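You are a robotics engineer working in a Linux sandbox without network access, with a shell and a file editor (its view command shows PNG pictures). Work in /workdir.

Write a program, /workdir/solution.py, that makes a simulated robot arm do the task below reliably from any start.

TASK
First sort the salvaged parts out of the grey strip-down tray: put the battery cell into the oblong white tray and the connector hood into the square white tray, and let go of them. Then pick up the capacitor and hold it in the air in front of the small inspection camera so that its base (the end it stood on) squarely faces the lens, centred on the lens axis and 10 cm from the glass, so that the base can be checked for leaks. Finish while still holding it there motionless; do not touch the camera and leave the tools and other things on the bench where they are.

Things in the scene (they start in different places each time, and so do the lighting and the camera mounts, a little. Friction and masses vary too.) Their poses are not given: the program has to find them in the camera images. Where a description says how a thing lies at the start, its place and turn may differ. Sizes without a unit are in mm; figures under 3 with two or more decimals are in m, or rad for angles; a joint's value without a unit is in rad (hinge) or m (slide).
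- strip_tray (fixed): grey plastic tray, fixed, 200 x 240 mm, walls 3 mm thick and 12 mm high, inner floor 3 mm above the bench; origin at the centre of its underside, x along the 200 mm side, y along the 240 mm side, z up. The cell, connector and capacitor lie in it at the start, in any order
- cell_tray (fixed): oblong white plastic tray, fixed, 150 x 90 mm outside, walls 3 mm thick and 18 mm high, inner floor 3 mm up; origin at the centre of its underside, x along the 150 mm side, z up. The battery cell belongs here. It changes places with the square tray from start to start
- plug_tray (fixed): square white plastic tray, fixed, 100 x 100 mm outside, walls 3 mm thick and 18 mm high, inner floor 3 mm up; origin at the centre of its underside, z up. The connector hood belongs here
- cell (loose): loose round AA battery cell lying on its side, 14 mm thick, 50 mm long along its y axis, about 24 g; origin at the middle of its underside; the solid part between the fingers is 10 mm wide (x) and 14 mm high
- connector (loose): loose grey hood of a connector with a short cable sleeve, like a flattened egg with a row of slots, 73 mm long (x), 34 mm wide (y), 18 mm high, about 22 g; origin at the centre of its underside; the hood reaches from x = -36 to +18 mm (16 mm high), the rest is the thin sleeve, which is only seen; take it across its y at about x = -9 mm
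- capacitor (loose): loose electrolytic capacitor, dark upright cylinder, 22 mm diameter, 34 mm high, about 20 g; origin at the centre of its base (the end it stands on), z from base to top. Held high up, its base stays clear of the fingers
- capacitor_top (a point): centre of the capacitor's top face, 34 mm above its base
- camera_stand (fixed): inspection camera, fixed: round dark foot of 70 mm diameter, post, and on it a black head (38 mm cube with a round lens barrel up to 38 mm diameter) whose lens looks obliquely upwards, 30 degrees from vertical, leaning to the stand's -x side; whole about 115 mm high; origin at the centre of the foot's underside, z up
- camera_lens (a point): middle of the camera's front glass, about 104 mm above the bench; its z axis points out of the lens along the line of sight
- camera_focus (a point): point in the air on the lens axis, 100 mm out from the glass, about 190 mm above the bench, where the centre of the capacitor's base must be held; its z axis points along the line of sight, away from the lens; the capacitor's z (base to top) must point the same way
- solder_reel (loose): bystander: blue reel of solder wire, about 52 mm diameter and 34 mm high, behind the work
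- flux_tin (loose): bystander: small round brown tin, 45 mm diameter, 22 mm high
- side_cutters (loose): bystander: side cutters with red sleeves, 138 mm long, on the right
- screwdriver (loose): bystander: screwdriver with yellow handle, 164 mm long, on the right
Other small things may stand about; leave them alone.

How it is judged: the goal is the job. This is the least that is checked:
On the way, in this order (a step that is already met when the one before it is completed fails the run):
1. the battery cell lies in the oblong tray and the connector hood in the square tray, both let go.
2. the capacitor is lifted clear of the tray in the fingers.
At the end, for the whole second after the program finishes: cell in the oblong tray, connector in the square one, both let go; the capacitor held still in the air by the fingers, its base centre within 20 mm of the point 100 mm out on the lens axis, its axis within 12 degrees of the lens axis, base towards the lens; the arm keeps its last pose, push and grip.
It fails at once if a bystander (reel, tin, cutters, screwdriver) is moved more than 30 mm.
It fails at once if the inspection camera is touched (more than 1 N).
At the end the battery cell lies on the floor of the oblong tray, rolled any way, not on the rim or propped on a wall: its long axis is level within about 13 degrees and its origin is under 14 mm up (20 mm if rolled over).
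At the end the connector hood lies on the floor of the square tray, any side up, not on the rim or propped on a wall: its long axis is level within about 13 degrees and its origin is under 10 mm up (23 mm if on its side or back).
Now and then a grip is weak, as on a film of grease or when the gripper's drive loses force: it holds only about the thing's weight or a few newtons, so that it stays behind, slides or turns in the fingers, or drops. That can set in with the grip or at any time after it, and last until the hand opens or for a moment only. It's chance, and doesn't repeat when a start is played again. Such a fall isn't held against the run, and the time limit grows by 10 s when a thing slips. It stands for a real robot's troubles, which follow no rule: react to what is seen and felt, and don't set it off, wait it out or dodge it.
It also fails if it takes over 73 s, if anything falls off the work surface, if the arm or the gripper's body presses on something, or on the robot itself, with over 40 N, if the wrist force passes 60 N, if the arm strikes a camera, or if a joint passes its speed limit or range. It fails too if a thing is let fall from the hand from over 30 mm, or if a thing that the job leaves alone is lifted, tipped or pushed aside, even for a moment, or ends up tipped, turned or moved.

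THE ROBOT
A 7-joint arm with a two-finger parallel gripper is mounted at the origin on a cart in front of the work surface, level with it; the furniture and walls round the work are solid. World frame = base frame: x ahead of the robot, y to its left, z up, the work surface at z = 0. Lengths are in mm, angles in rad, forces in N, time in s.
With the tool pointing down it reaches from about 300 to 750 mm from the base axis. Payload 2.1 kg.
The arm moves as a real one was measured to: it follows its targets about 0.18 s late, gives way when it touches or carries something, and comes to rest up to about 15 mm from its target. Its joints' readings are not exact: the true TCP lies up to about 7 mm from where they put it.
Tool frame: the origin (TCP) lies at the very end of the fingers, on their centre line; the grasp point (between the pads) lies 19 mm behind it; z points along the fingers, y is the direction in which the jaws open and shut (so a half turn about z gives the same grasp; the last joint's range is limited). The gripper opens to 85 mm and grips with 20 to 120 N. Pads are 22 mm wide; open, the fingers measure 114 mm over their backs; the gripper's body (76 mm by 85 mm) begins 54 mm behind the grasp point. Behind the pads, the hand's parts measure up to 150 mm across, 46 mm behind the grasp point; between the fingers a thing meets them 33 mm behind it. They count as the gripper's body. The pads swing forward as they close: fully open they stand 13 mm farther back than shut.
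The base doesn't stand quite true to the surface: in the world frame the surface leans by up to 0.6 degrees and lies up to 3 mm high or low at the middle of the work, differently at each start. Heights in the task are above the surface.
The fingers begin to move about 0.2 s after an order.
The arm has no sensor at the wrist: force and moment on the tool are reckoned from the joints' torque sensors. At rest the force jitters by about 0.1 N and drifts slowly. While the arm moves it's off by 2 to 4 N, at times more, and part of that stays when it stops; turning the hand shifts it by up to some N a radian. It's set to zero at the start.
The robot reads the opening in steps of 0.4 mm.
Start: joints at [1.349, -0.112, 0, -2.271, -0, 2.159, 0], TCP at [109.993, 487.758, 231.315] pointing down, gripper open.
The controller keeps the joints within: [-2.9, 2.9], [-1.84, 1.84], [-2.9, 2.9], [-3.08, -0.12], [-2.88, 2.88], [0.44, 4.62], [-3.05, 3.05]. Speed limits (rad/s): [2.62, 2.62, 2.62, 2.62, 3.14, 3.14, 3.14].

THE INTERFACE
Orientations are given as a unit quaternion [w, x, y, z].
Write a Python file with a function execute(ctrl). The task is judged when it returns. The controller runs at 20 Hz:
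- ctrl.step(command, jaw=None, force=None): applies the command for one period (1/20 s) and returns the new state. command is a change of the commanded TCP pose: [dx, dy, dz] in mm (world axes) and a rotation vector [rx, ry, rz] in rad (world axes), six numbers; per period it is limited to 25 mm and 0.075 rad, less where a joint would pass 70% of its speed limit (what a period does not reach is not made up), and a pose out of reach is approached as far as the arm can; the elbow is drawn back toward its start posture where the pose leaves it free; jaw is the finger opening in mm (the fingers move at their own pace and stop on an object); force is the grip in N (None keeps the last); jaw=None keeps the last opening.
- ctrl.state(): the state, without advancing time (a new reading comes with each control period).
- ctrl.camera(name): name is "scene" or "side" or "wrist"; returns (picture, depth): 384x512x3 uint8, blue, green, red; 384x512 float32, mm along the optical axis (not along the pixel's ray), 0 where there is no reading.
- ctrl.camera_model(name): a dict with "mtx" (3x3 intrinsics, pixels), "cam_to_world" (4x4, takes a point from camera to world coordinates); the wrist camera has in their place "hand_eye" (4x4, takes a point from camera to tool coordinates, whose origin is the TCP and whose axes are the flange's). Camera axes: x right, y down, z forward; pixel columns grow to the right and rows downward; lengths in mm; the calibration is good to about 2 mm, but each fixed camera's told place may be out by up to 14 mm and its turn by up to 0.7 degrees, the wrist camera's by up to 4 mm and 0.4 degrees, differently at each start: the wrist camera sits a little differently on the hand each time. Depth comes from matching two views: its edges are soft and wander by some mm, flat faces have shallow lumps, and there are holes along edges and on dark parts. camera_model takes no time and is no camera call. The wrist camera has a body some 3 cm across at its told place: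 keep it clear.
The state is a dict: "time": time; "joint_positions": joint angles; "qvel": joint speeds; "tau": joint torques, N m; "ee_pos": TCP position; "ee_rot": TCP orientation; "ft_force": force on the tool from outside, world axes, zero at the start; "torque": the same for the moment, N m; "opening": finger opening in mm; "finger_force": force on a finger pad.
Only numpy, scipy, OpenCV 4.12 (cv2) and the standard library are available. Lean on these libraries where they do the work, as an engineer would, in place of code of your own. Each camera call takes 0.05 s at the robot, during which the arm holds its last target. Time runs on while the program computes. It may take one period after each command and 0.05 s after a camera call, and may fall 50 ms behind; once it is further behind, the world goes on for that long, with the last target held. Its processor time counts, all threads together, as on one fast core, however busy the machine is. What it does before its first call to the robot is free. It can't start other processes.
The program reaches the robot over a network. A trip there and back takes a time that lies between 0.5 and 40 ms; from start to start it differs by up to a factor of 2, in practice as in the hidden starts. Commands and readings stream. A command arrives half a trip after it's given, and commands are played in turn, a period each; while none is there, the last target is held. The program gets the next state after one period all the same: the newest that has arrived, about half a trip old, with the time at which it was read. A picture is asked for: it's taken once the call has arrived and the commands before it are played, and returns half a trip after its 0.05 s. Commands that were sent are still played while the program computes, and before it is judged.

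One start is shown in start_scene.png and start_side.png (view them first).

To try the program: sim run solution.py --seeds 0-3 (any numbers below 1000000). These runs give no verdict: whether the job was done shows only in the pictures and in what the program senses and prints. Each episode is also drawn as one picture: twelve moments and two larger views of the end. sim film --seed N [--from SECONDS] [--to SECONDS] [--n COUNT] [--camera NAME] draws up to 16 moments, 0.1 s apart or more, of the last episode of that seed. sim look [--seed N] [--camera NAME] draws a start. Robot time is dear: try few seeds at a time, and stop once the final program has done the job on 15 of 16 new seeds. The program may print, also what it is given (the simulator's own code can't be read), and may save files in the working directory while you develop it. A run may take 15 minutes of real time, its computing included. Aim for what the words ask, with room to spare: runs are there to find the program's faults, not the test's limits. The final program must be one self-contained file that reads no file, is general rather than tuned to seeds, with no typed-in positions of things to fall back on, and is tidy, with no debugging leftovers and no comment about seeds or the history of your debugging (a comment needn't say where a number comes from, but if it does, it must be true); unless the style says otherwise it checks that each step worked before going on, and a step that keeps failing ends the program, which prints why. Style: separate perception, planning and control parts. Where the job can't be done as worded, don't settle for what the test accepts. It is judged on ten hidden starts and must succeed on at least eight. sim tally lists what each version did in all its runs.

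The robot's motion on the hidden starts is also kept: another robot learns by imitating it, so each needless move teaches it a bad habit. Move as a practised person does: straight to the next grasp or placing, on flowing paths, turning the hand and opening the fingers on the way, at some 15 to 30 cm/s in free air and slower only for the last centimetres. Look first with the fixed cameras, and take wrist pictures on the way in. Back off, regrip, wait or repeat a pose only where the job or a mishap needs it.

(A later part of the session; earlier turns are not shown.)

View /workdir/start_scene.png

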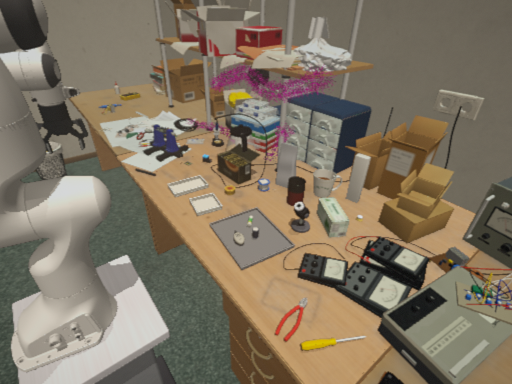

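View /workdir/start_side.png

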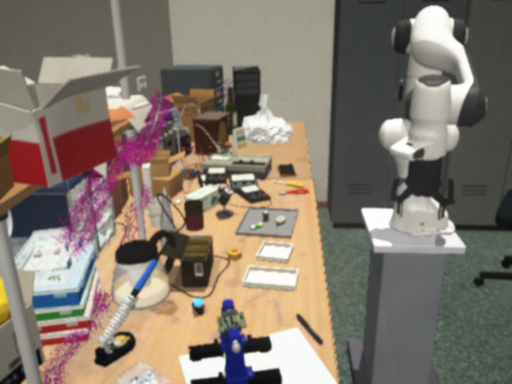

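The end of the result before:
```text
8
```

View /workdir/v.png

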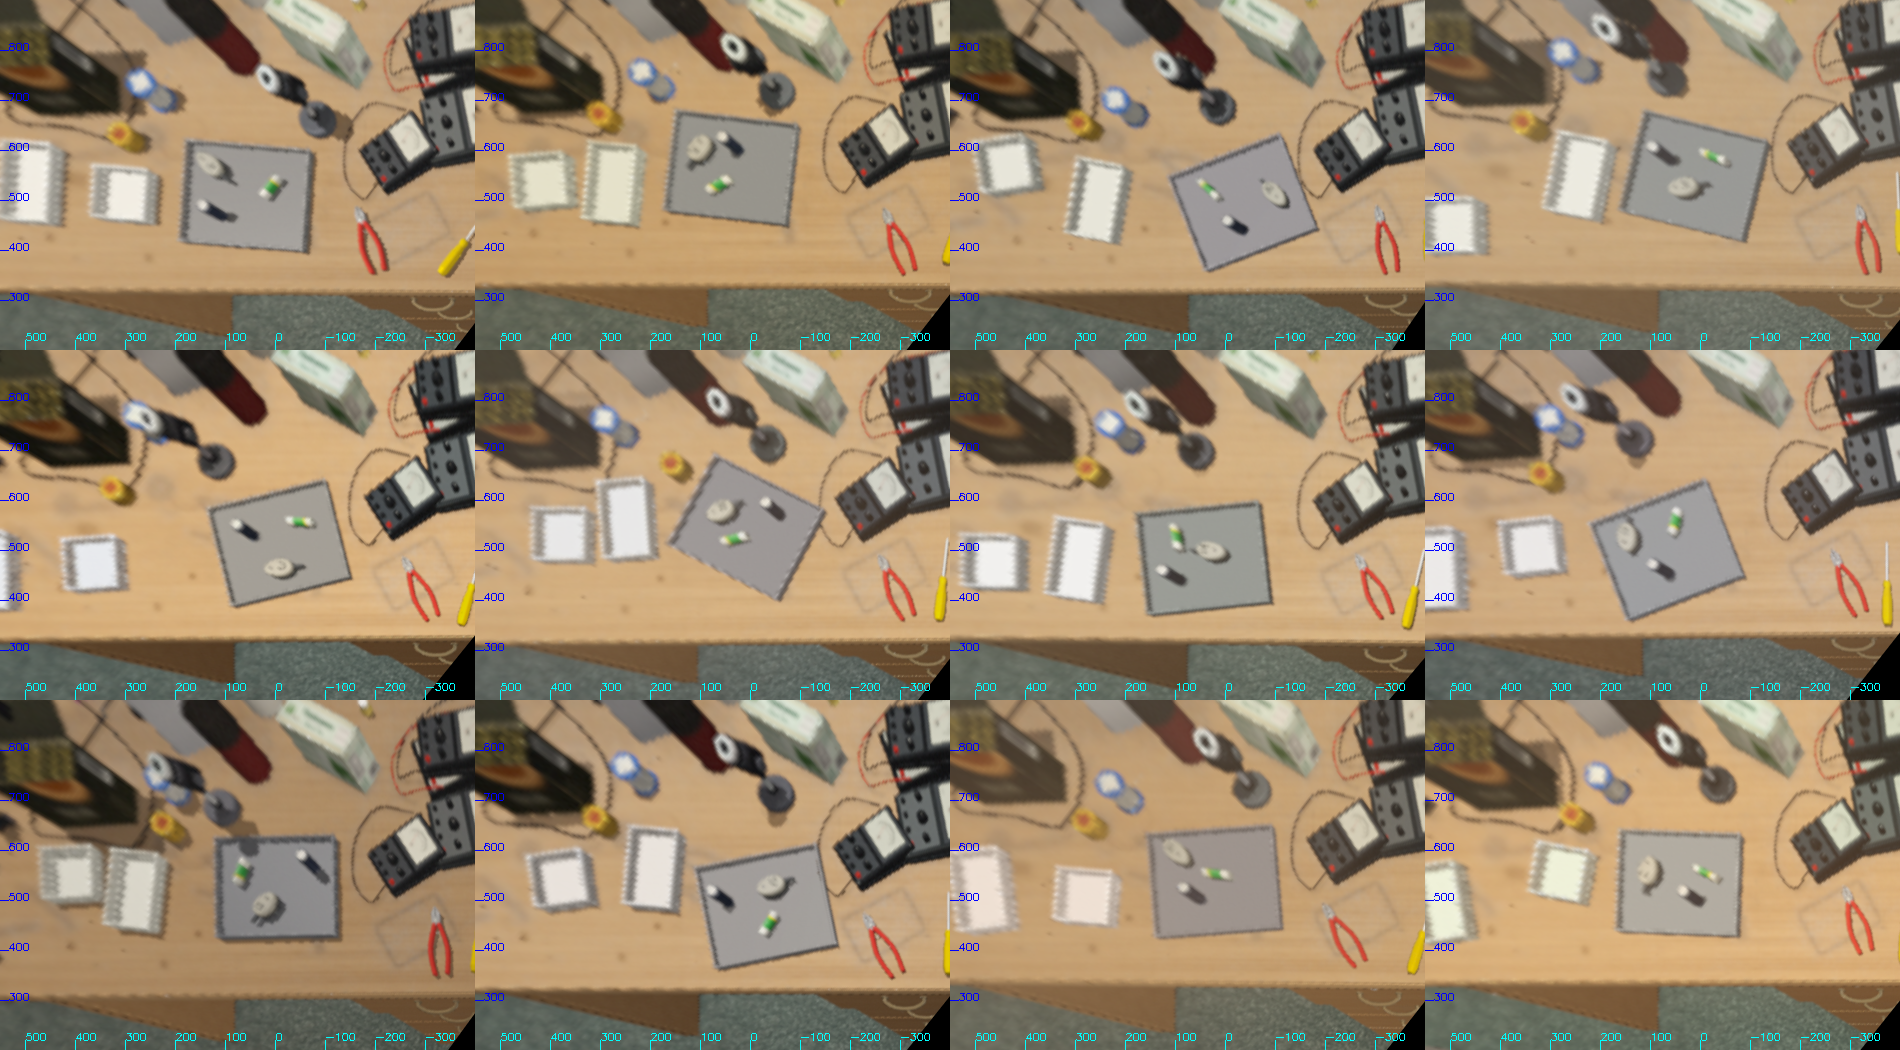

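```bash
cd /workdir; cat > probe2.py <<'E'
import numpy as np, pickle, time, os
from scipy.spatial.transform import Rotation as R
def execute(ctrl):
    s=ctrl.state(); log=[]; pics=[]
    d={}
    for n in ('scene','side','wrist'):
        d[n]=ctrl.camera(n); d[n+'_m']=ctrl.camera_model(n)
    C={'p':s['ee_pos'].copy(),'r':R.from_quat(s['ee_rot'],scalar_first=True)}
    def pic(tag):
        a=ctrl.state(); im=ctrl.camera('wrist'); b=ctrl.state()
        pics.append((tag,im,a,b,ctrl.camera_model('wrist'))); log.append((b,C['p'].copy(),C['r'].as_quat(scalar_first=True)))
    def go(p,r,T,jaw=None,shots=()):
        p0,r0=C['p'].copy(),C['r']; rv=(r*r0.inv()).as_rotvec(); n=int(T*20)
        for i in range(1,n+1):
            u=i/n; u=u**3*(10-15*u+6*u*u)
            pn=p0+(np.array(p)-p0)*u; rn=R.from_rotvec(rv*u)*r0
            s=ctrl.step(np.r_[pn-C['p'],(rn*C['r'].inv()).as_rotvec()],jaw=jaw)
            C['p'],C['r']=pn,rn; log.append((s,pn,rn.as_quat(scalar_first=True)))
            if i in shots: pic('move')
    def wait(T,jaw=None): go(C['p'],C['r'],T,jaw)
    down=lambda yaw,t=0:R.from_euler('z',yaw)*R.from_euler('y',-t)*R.from_euler('x',np.pi)
    go([500,250,180],down(0.4),2.5,shots=(30,38,44)); wait(1); pic('rest')
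    go([510,40,160],down(0),1.6,jaw=45,shots=(12,18,24)); wait(1); pic('rest')
    go([510,40,80],down(0),1.0,shots=(10,)); wait(1); pic('rest')
    go([515,40,80],down(0),.3); wait(1)
    go([515,45,80],down(0),.3); wait(1)
    go([515,45,75],down(0),.3,jaw=0); wait(1); pic('rest')
    go([510,40,120],down(1.2),1.5,jaw=22); wait(1); pic('rest')
    go([590,-80,220],down(0,.52),2,shots=(25,32)); wait(1); pic('rest')
    pickle.dump((d,log,pics),open('data/m0.pkl','wb'))
E
sim run probe2.py --seeds 0; python3 -c "import matplotlib; print(matplotlib.__version__)"; ls pics
```

```text
seed 0: ran (19.91 s)
  peaks (forces smoothed over 0.04 s; joint_speed as a share of its limit): {'wrist_N': 1.87, 'joint_speed': 0.47}
seed 0 drawn, picture: /workdir/pics/film_13_0.png
1 run
film_13_0.png
Traceback (most recent call last):
  File "<string>", line 1, in <module>
    import matplotlib; print(matplotlib.__version__)
    ^^^^^^^^^^^^^^^^^
ModuleNotFoundError: No module named 'matplotlib'
```

```bash
cd /workdir; cat > a1.py <<'E'
import pickle,numpy as np,cv2
from scipy.spatial.transform import Rotation as R
np.set_printoptions(precision=1,suppress=True,linewidth=200)
d,log,pics=pickle.load(open('data/m0.pkl','rb'))
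for i,(s,p,q) in enumerate(log):
    if i%3==0:
        e=(R.from_quat(s['ee_rot'],scalar_first=True)*R.from_quat(q,scalar_first=True).inv()).as_rotvec(degrees=True)
        print(f"{s['time']:.3f}",p,s['ee_pos']-p,e,s['ft_force'],round(s['opening'],1),round(s['finger_force'],1))
t=[]
for tag,(im,dep),a,b,m in pics:
    print(tag,a['time'],b['time'],m['hand_eye'][:3,3])
    t.append(im)
while len(t)%4:t.append(t[0]*0)
cv2.imwrite('v.png',np.vstack([np.hstack(t[i:i+4]) for i in range(0,len(t),4)]))
E
python3 a1.py
```

View /workdir/v.png

View /workdir/pics/film_13_0.png

```text
0.225 [110.  487.6 230.2] [-0.  0.  0.] [ 0. -0.  0.] [ 0.1 -0.2 -0.1] 85.5 0.0
0.375 [111.7 486.6 230. ] [-1.8  1.1  0.2] [-0.   0.   0.2] [-0.1 -0.4  0.1] 85.5 0.0
0.525 [118.5 482.4 229.1] [-8.3  5.2  1.1] [-0.   0.   1.2] [-0.7 -0.4 -0.3] 85.5 0.0
0.675 [132.6 473.9 227.3] [-18.4  12.1   2.2] [-0.1  0.1  2.6] [-2.6  1.2 -1.1] 85.5 0.0
0.825 [154.6 460.5 224.5] [-28.4  19.6   2. ] [-0.4  0.3  4.2] [-1.7  1.1  0.1] 85.5 0.0
0.975 [184.3 442.4 220.7] [-37.   27.    1.1] [-0.9  0.6  5.6] [-1.5  1.7  0.2] 85.5 0.0
1.125 [220.5 420.3 216. ] [-44.1  33.4   1. ] [-0.9  1.   6.8] [-0.6  1.3  0. ] 85.5 0.0
1.275 [261.5 395.3 210.7] [-48.9  37.    2.1] [-0.8  1.1  7.7] [-0.7  0.7  0.5] 85.5 0.0
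1.425 [305.  368.8 205.1] [-51.3  37.8   3.4] [-0.6  1.1  8.3] [ 0.9  1.  -0.4] 85.5 0.0
1.575 [348.4 342.3 199.5] [-52.8  35.2   6. ] [-0.1  1.   8.5] [1.  0.2 0.1] 85.5 0.0
1.742 [376.2 325.4 195.9] [-36.1  18.3   5.9] [0.4 0.8 5.7] [ 3.3 -0.2 -0.6] 85.5 0.0
1.892 [414.3 302.2 191. ] [-43.8  16.3   5.2] [0.4 0.7 6.4] [ 2.5 -0.5 -0.4] 85.5 0.0
2.042 [446.3 282.7 186.9] [-49.1  18.3   5.6] [0.2 0.3 7. ] [ 1.6 -0.4 -1.1] 85.5 0.0
2.208 [463.6 272.2 184.7] [-31.3   6.9   3.9] [-0.1  0.1  4.6] [ 0.4 -0.9 -0.5] 85.5 0.0
2.358 [483.  260.4 182.2] [-26.9   3.9   2.3] [-0.4  0.   4.1] [ 1.9 -2.  -1.4] 85.5 0.0
2.508 [494.4 253.4 180.7] [-23.    3.6   0.9] [-0.3  0.   3.6] [ 2.3 -2.7 -0.2] 85.5 0.0
2.667 [498.2 251.1 180.2] [-13.1  -1.4  -0.5] [-0.4 -0.1  2.4] [ 2.5 -1.6 -0.8] 85.5 0.0
2.817 [500. 250. 180.] [-7.8 -4.1 -1.5] [-0.4 -0.2  1.8] [ 2.6 -2.6  0.2] 85.5 0.0
2.967 [500. 250. 180.] [-4.9 -5.1 -1.9] [-0.5 -0.2  1.5] [ 3.3 -1.8  0.1] 85.5 0.0
3.117 [500. 250. 180.] [-4.6 -4.3 -1.9] [-0.4 -0.2  1.3] [ 4.  -2.4 -1.2] 85.5 0.0
3.267 [500. 250. 180.] [-4.8 -3.4 -1.9] [-0.3 -0.2  1.3] [ 3.5 -3.2  0.2] 85.5 0.0
3.417 [500. 250. 180.] [-4.9 -3.1 -2. ] [-0.2 -0.1  1.3] [ 2.8 -3.3 -0.4] 85.5 0.0
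3.567 [500. 250. 180.] [-5.  -2.9 -2.1] [-0.1 -0.1  1.2] [ 2.  -2.7  0. ] 85.5 0.0
3.717 [500. 250. 180.] [-5.  -2.7 -2.2] [-0.1 -0.1  1.2] [ 2.4 -2.9 -1.1] 85.5 0.0
3.867 [500. 250. 180.] [-5.1 -2.4 -2.3] [-0.  -0.   1.2] [ 2.3 -3.7 -0.7] 85.5 0.0
4.025 [500.  249.5 180. ] [-5.2 -1.7 -2.3] [0.  0.  1.2] [ 2.3 -2.7 -0.3] 85.5 0.0
4.175 [500.3 243.7 179.4] [-5.4  4.  -1.8] [0.1 0.  1.8] [ 2.6 -2.1 -0.4] 80.8 0.0
4.325 [501.  228.3 177.9] [-4.8 16.7 -0.4] [0.1 0.1 2.9] [ 1.3 -1.5 -1.6] 60.4 0.0
4.475 [502.3 202.6 175.5] [-1.5 32.   1.6] [0.1 0.1 4.3] [ 2.9 -0.7  0. ] 45.0 0.0
4.633 [503.3 181.1 173.4] [ 2.1 31.  -0.8] [-0.1  0.6  4. ] [ 2.9 -1.6 -0.8] 45.0 0.0
4.783 [505. 145. 170.] [ 3.3 43.4 -1.8] [-0.1  1.   5.5] [ 2.6 -1.4 -0.8] 45.0 0.0
4.942 [506.2 120.6 167.7] [ 4.4 35.8 -3. ] [-0.   1.1  4.5] [ 2.3 -1.7 -1.2] 45.0 0.0
5.092 [507.7  87.4 164.5] [ 4.1 36.3 -2. ] [0.2 1.1 4.6] [ 3.5 -3.4 -1.3] 45.0 0.0
5.242 [509.   61.7 162.1] [ 3.3 35.1 -1.4] [0.3 1.  4.5] [ 4.1 -2.5 -2. ] 45.0 0.0
5.400 [509.5  50.2 161. ] [ 3.2 19.3 -2.8] [0.4 1.  2.8] [ 3.8 -5.3 -1.8] 45.0 0.0
5.550 [509.9  41.5 160.1] [ 2.8 13.2 -3.4] [0.4 1.  2.1] [ 4.1 -2.5  0.2] 45.0 0.0
5.700 [510.  40. 160.] [ 2.9  5.4 -4.4] [0.4 1.  1.2] [ 4.3 -4.5 -1.8] 45.0 0.0
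5.850 [510.  40. 160.] [ 3.   1.3 -4.8] [0.4 1.  0.8] [ 4.2 -3.  -1.1] 45.0 0.0
6.000 [510.  40. 160.] [ 2.9  1.6 -4.8] [0.4 1.  0.8] [ 4.8 -3.3 -0.8] 45.0 0.0
6.150 [510.  40. 160.] [ 2.9  2.7 -4.9] [0.5 1.  0.8] [ 4.6 -3.7 -1.4] 45.0 0.0
6.300 [510.  40. 160.] [ 2.8  3.  -4.9] [0.5 1.  0.8] [ 4.6 -4.4 -1.6] 45.0 0.0
6.450 [510.  40. 160.] [ 2.9  2.9 -4.9] [0.6 1.  0.8] [ 4.7 -4.4 -1.2] 45.0 0.0
6.600 [510.  40. 160.] [ 2.9  2.9 -4.9] [0.6 1.  0.8] [ 4.7 -4.6 -0.9] 45.0 0.0
6.758 [510.  40. 160.] [ 2.9  3.  -4.8] [0.6 1.  0.8] [ 4.3 -4.  -1. ] 45.0 0.0
6.908 [510.   40.  157.9] [ 2.9  3.  -2.7] [0.6 1.  0.8] [ 4.  -3.8 -1. ] 45.0 0.0
7.058 [510.  40. 147.] [2.8 3.1 7.6] [0.6 1.  0.8] [ 3.6 -4.3 -0.5] 45.0 0.0
7.208 [510.   40.  127.5] [ 1.4  2.9 22.7] [0.7 0.7 0.8] [ 4.5 -4.2 -0.1] 45.0 0.0
7.375 [510.   40.  112.5] [-0.9  2.  23.1] [0.5 0.3 0.7] [ 4.3 -4.9  1.1] 45.0 0.0
7.525 [510.  40.  93.] [-2.2  1.1 25.8] [0.2 0.4 0.8] [ 4.8 -4.9  1.1] 45.0 0.0
7.675 [510.   40.   82.1] [-2.   0.3 18.7] [-0.1  0.4  0.8] [ 3.1 -4.3  0.3] 45.0 0.0
7.825 [510.  40.  80.] [-2.2 -0.4  5.4] [-0.4  0.5  0.9] [ 3.4 -5.2  0.1] 45.0 0.0
7.975 [510.  40.  80.] [-2.5 -0.6 -1.6] [-0.5  0.7  0.9] [ 3.6 -5.6  0.1] 45.0 0.0
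8.125 [510.  40.  80.] [-2.4 -0.5 -1.9] [-0.4  0.7  0.9] [ 4.3 -4.5  1. ] 45.0 0.0
8.275 [510.  40.  80.] [-2.3 -0.4 -2. ] [-0.4  0.7  0.9] [ 3.9 -4.9  1.2] 45.0 0.0
8.425 [510.  40.  80.] [-2.3 -0.2 -2. ] [-0.3  0.7  0.8] [ 3.6 -5.3  1.3] 45.0 0.0
8.575 [510.  40.  80.] [-2.4 -0.  -2.1] [-0.3  0.7  0.8] [ 3.8 -5.1  1.1] 45.0 0.0
8.725 [510.  40.  80.] [-2.4  0.2 -2.1] [-0.2  0.7  0.8] [ 3.9 -5.2  0.9] 45.0 0.0
8.892 [510.  40.  80.] [-2.4  0.3 -2.2] [-0.1  0.7  0.8] [ 3.8 -4.8  0.8] 45.0 0.0
9.042 [512.5  40.   80. ] [-4.9  0.4 -2.2] [-0.1  0.7  0.8] [ 3.5 -5.6  0.7] 45.0 0.0
9.192 [515.  40.  80.] [-7.2  0.5 -2.2] [-0.1  0.7  0.8] [ 3.5 -6.   1.1] 45.0 0.0
9.342 [515.  40.  80.] [-6.9  0.4 -2.1] [-0.   0.6  0.8] [ 4.1 -5.2  1.1] 45.0 0.0
9.492 [515.  40.  80.] [-6.8  0.5 -2. ] [0.  0.6 0.8] [ 3.9 -5.5  0. ] 45.0 0.0
9.642 [515.  40.  80.] [-6.8  0.6 -2. ] [0.1 0.6 0.8] [ 3.8 -6.   0.2] 45.0 0.0
9.792 [515.  40.  80.] [-6.8  0.8 -2. ] [0.1 0.6 0.7] [ 3.5 -6.4  0.1] 45.0 0.0
9.942 [515.  40.  80.] [-6.8  0.9 -2. ] [0.1 0.6 0.7] [ 3.9 -6.6  1. ] 45.0 0.0
10.092 [515.  40.  80.] [-6.8  1.  -2. ] [0.2 0.6 0.7] [ 3.4 -6.3  1. ] 45.0 0.0
10.242 [515.   40.2  80. ] [-6.8  0.9 -2. ] [0.2 0.6 0.7] [ 4.  -6.4  0.9] 45.0 0.0
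10.392 [515.  44.  80.] [-6.8 -2.6 -2. ] [0.2 0.6 0.7] [ 3.7 -6.   0.1] 45.0 0.0
10.542 [515.  45.  80.] [-6.8 -1.5 -2. ] [0.3 0.6 0.8] [ 3.4 -5.8 -0.2] 45.0 0.0
10.692 [515.  45.  80.] [-6.9  1.1 -1.8] [0.3 0.6 0.9] [ 4.6 -5.5 -0.4] 45.0 0.0
10.842 [515.  45.  80.] [-6.9  1.8 -1.8] [0.3 0.6 0.9] [ 3.8 -5.7  0.6] 45.0 0.0
10.992 [515.  45.  80.] [-6.9  1.5 -1.8] [0.4 0.6 0.9] [ 4.1 -5.3 -0.7] 45.0 0.0
11.142 [515.  45.  80.] [-6.9  1.3 -1.9] [0.4 0.6 0.8] [ 3.4 -5.9 -0.7] 45.0 0.0
11.292 [515.  45.  80.] [-6.9  1.4 -1.9] [0.4 0.6 0.8] [ 3.  -6.  -1.3] 45.0 0.0
11.442 [515.  45.  80.] [-6.9  1.5 -1.9] [0.4 0.6 0.8] [ 3.1 -5.8 -1.4] 45.0 0.0
11.592 [515.  45.  79.] [-6.9  1.6 -0.8] [0.4 0.6 0.8] [ 3.3 -5.5 -1. ] 45.0 0.0
11.742 [515.   45.   75.2] [-6.8  1.6  3. ] [0.4 0.6 0.8] [ 3.6 -5.9 -1.2] 40.4 0.0
11.892 [515.  45.  75.] [-6.4  1.7  2.6] [0.5 0.5 0.8] [ 5.1 -5.7 -1.1] 18.1 0.0
12.042 [515.  45.  75.] [-6.4  1.7  1.3] [0.5 0.5 0.8] [ 4.2 -5.8 -1. ] 0.0 0.0
12.192 [515.  45.  75.] [-6.5  1.7  0.8] [0.5 0.6 0.8] [ 4.5 -5.4 -0.8] 0.0 0.0
12.342 [515.  45.  75.] [-6.5  1.8  0.8] [0.5 0.6 0.8] [ 4.  -5.  -0.4] 0.0 0.0
12.492 [515.  45.  75.] [-6.5  1.8  0.8] [0.5 0.6 0.8] [ 4.3 -4.9 -0.1] 0.0 0.0
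12.642 [515.  45.  75.] [-6.5  1.9  0.8] [0.5 0.6 0.8] [ 4.3 -4.9 -0.2] 0.0 0.0
12.792 [515.  45.  75.] [-6.5  1.9  0.8] [0.5 0.6 0.8] [ 4.6 -4.5 -0.3] 0.0 0.0
12.958 [515.   45.   75.1] [-6.5  2.   0.7] [0.5 0.6 0.6] [ 4.7 -5.  -0.1] 0.0 0.0
13.108 [514.8  44.8  76.6] [-6.3  2.2 -0.8] [ 0.5  0.6 -1.6] [ 4.7 -4.9 -0. ] 4.6 0.0
13.258 [514.4  44.4  80.5] [-6.   3.1 -4.7] [ 0.3  0.6 -6.8] [ 3.3 -6.3 -1.1] 21.9 0.0
13.408 [513.7  43.7  86.8] [ -4.9   4.6 -10.7] [  0.2   0.5 -12. ] [ 2.4 -3.6  0. ] 21.9 0.0
13.558 [512.8  42.8  94.7] [ -1.9   5.2 -16.8] [  0.3   0.3 -15.7] [ 3.1 -4.9 -1.5] 21.9 0.0
13.708 [511.9  41.9 103.1] [  1.2   5.  -20. ] [  0.6  -0.1 -17.4] [ 3.9 -2.7 -2.4] 21.9 0.0
13.858 [511.   41.  110.6] [  1.9   4.8 -19.3] [  0.7  -0.1 -16.5] [ 2.8 -1.3 -1.1] 21.9 0.0
14.008 [510.4  40.4 116.1] [  1.8   4.6 -15.8] [  0.8  -0.2 -13.5] [ 2.5 -1.  -2.5] 21.9 0.0
14.158 [510.1  40.1 119.1] [  1.4   4.5 -11.7] [ 0.8 -0.2 -9. ] [ 1.2 -0.6 -0.8] 21.9 0.0
14.308 [510.  40. 120.] [ 1.   4.5 -8.4] [ 0.8 -0.3 -4.6] [ 0.6  0.4 -1.3] 21.9 0.0
14.458 [510.  40. 120.] [ 0.8  4.5 -7.2] [ 0.8 -0.3 -2.2] [ 0.6 -0.8 -1.8] 21.9 0.0
14.608 [510.  40. 120.] [ 0.7  4.4 -7.2] [ 0.7 -0.3 -1.6] [ 0.4 -0.7 -1.7] 21.9 0.0
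14.758 [510.  40. 120.] [ 0.7  4.4 -7.2] [ 0.7 -0.3 -1.4] [ 0.5 -0.2 -2.6] 21.9 0.0
14.908 [510.  40. 120.] [ 0.7  4.4 -7.2] [ 0.7 -0.3 -1.3] [ 0.6 -0.2 -2.3] 21.9 0.0
15.058 [510.  40. 120.] [ 0.7  4.4 -7.2] [ 0.7 -0.3 -1.3] [ 0.5  0.  -2.2] 21.9 0.0
15.208 [510.  40. 120.] [ 0.7  4.4 -7.2] [ 0.7 -0.3 -1.3] [ 0.3 -0.4 -2.1] 21.9 0.0
15.358 [510.  40. 120.] [ 0.7  4.4 -7.2] [ 0.7 -0.3 -1.3] [ 0.4 -0.5 -2.1] 21.9 0.0
15.525 [510.1  39.9 120.1] [ 0.6  4.5 -7.3] [ 0.7 -0.2 -1.2] [ 0.2 -0.5 -2.2] 21.9 0.0
15.675 [511.3  38.1 121.6] [-0.6  6.3 -8.8] [ 0.4  0.2 -0.2] [ 0.5 -0.5 -1.9] 21.9 0.0
15.825 [514.6  33.  125.8] [ -3.7   9.8 -12.6] [-0.3  1.2  2.4] [-1.   0.5 -1.9] 21.9 0.0
15.975 [520.5  24.2 133.2] [ -7.7  12.8 -16.9] [-1.5  2.8  6.3] [ 0.1  2.4 -1.7] 21.9 0.0
16.125 [528.8  11.8 143.5] [ -9.1  17.2 -19.6] [-2.3  4.1  9.5] [-0.5  1.4 -1.5] 21.9 0.0
16.275 [538.9  -3.4 156.1] [ -7.5  20.7 -21.4] [-2.9  4.8 11.7] [ 1.8  1.1 -1.1] 21.9 0.0
16.425 [550. -20. 170.] [ -6.9  21.9 -22.9] [-3.3  5.2 13.1] [ 2.1 -0.  -0.6] 21.9 0.0
16.575 [561.1 -36.6 183.9] [ -6.7  21.2 -23.1] [-3.5  5.2 13.4] [ 2.5 -1.8  0.3] 21.9 0.0
16.742 [568.  -47.  192.5] [ -1.7  12.7 -15.8] [-2.5  3.4  8.9] [ 2.3 -0.9  0.1] 21.9 0.0
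16.892 [577.  -60.4 203.7] [ -4.3  13.8 -16.6] [-2.9  3.8  9.9] [ 3.4 -2.9  0.5] 21.9 0.0
17.042 [583.7 -70.5 212.1] [ -3.5  14.3 -15.8] [-2.7  3.5  9. ] [ 2.9 -2.2  1.8] 21.9 0.0
17.200 [586.8 -75.1 215.9] [  0.6   8.3 -11. ] [-1.8  2.2  5.5] [ 2.6 -4.2  1.5] 21.9 0.0
17.350 [589.3 -79.  219.1] [ 1.3  6.3 -9.7] [-1.4  1.9  4.4] [ 3.5 -4.1  2.3] 21.9 0.0
17.500 [590. -80. 220.] [ 3.3  3.6 -7.2] [-0.8  1.2  2.5] [ 2.8 -5.4  0.6] 21.9 0.0
17.650 [590. -80. 220.] [ 4.4  2.1 -6. ] [-0.4  0.9  1.5] [ 2.2 -4.9 -0.2] 21.9 0.0
17.800 [590. -80. 220.] [ 4.5  1.9 -5.8] [-0.3  0.8  1.3] [ 1.8 -2.7  1.4] 21.9 0.0
17.950 [590. -80. 220.] [ 4.5  1.9 -5.8] [-0.3  0.8  1.2] [ 2.2 -2.9  1.2] 21.9 0.0
18.100 [590. -80. 220.] [ 4.5  1.9 -5.8] [-0.3  0.8  1.2] [ 2.6 -3.   1.5] 21.9 0.0
18.250 [590. -80. 220.] [ 4.5  1.9 -5.8] [-0.3  0.8  1.2] [ 2.4 -3.1  1.5] 21.9 0.0
18.400 [590. -80. 220.] [ 4.5  1.9 -5.8] [-0.3  0.8  1.2] [ 2.7 -3.2  1.3] 21.9 0.0
18.550 [590. -80. 220.] [ 4.5  1.9 -5.8] [-0.3  0.8  1.2] [ 2.6 -3.1  1.5] 21.9 0.0
move 1.675 1.7417 [ -68.2   24.3 -142.4]
move 2.1417 2.2083 [ -68.2   24.3 -142.4]
move 2.5083 2.5667 [ -68.2   24.3 -142.4]
rest 3.8667 3.925 [ -68.2   24.3 -142.4]
move 4.525 4.5833 [ -68.2   24.3 -142.4]
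move 4.8833 4.9417 [ -68.2   24.3 -142.4]
move 5.2417 5.3 [ -68.2   24.3 -142.4]
rest 6.7 6.7583 [ -68.2   24.3 -142.4]
move 7.2583 7.325 [ -68.2   24.3 -142.4]
rest 8.825 8.8917 [ -68.2   24.3 -142.4]
rest 12.7917 12.8583 [ -68.2   24.3 -142.4]
rest 15.3583 15.425 [ -68.2   24.3 -142.4]
move 16.675 16.7417 [ -68.2   24.3 -142.4]
move 17.0917 17.15 [ -68.2   24.3 -142.4]
rest 18.55 18.6083 [ -68.2   24.3 -142.4]
```

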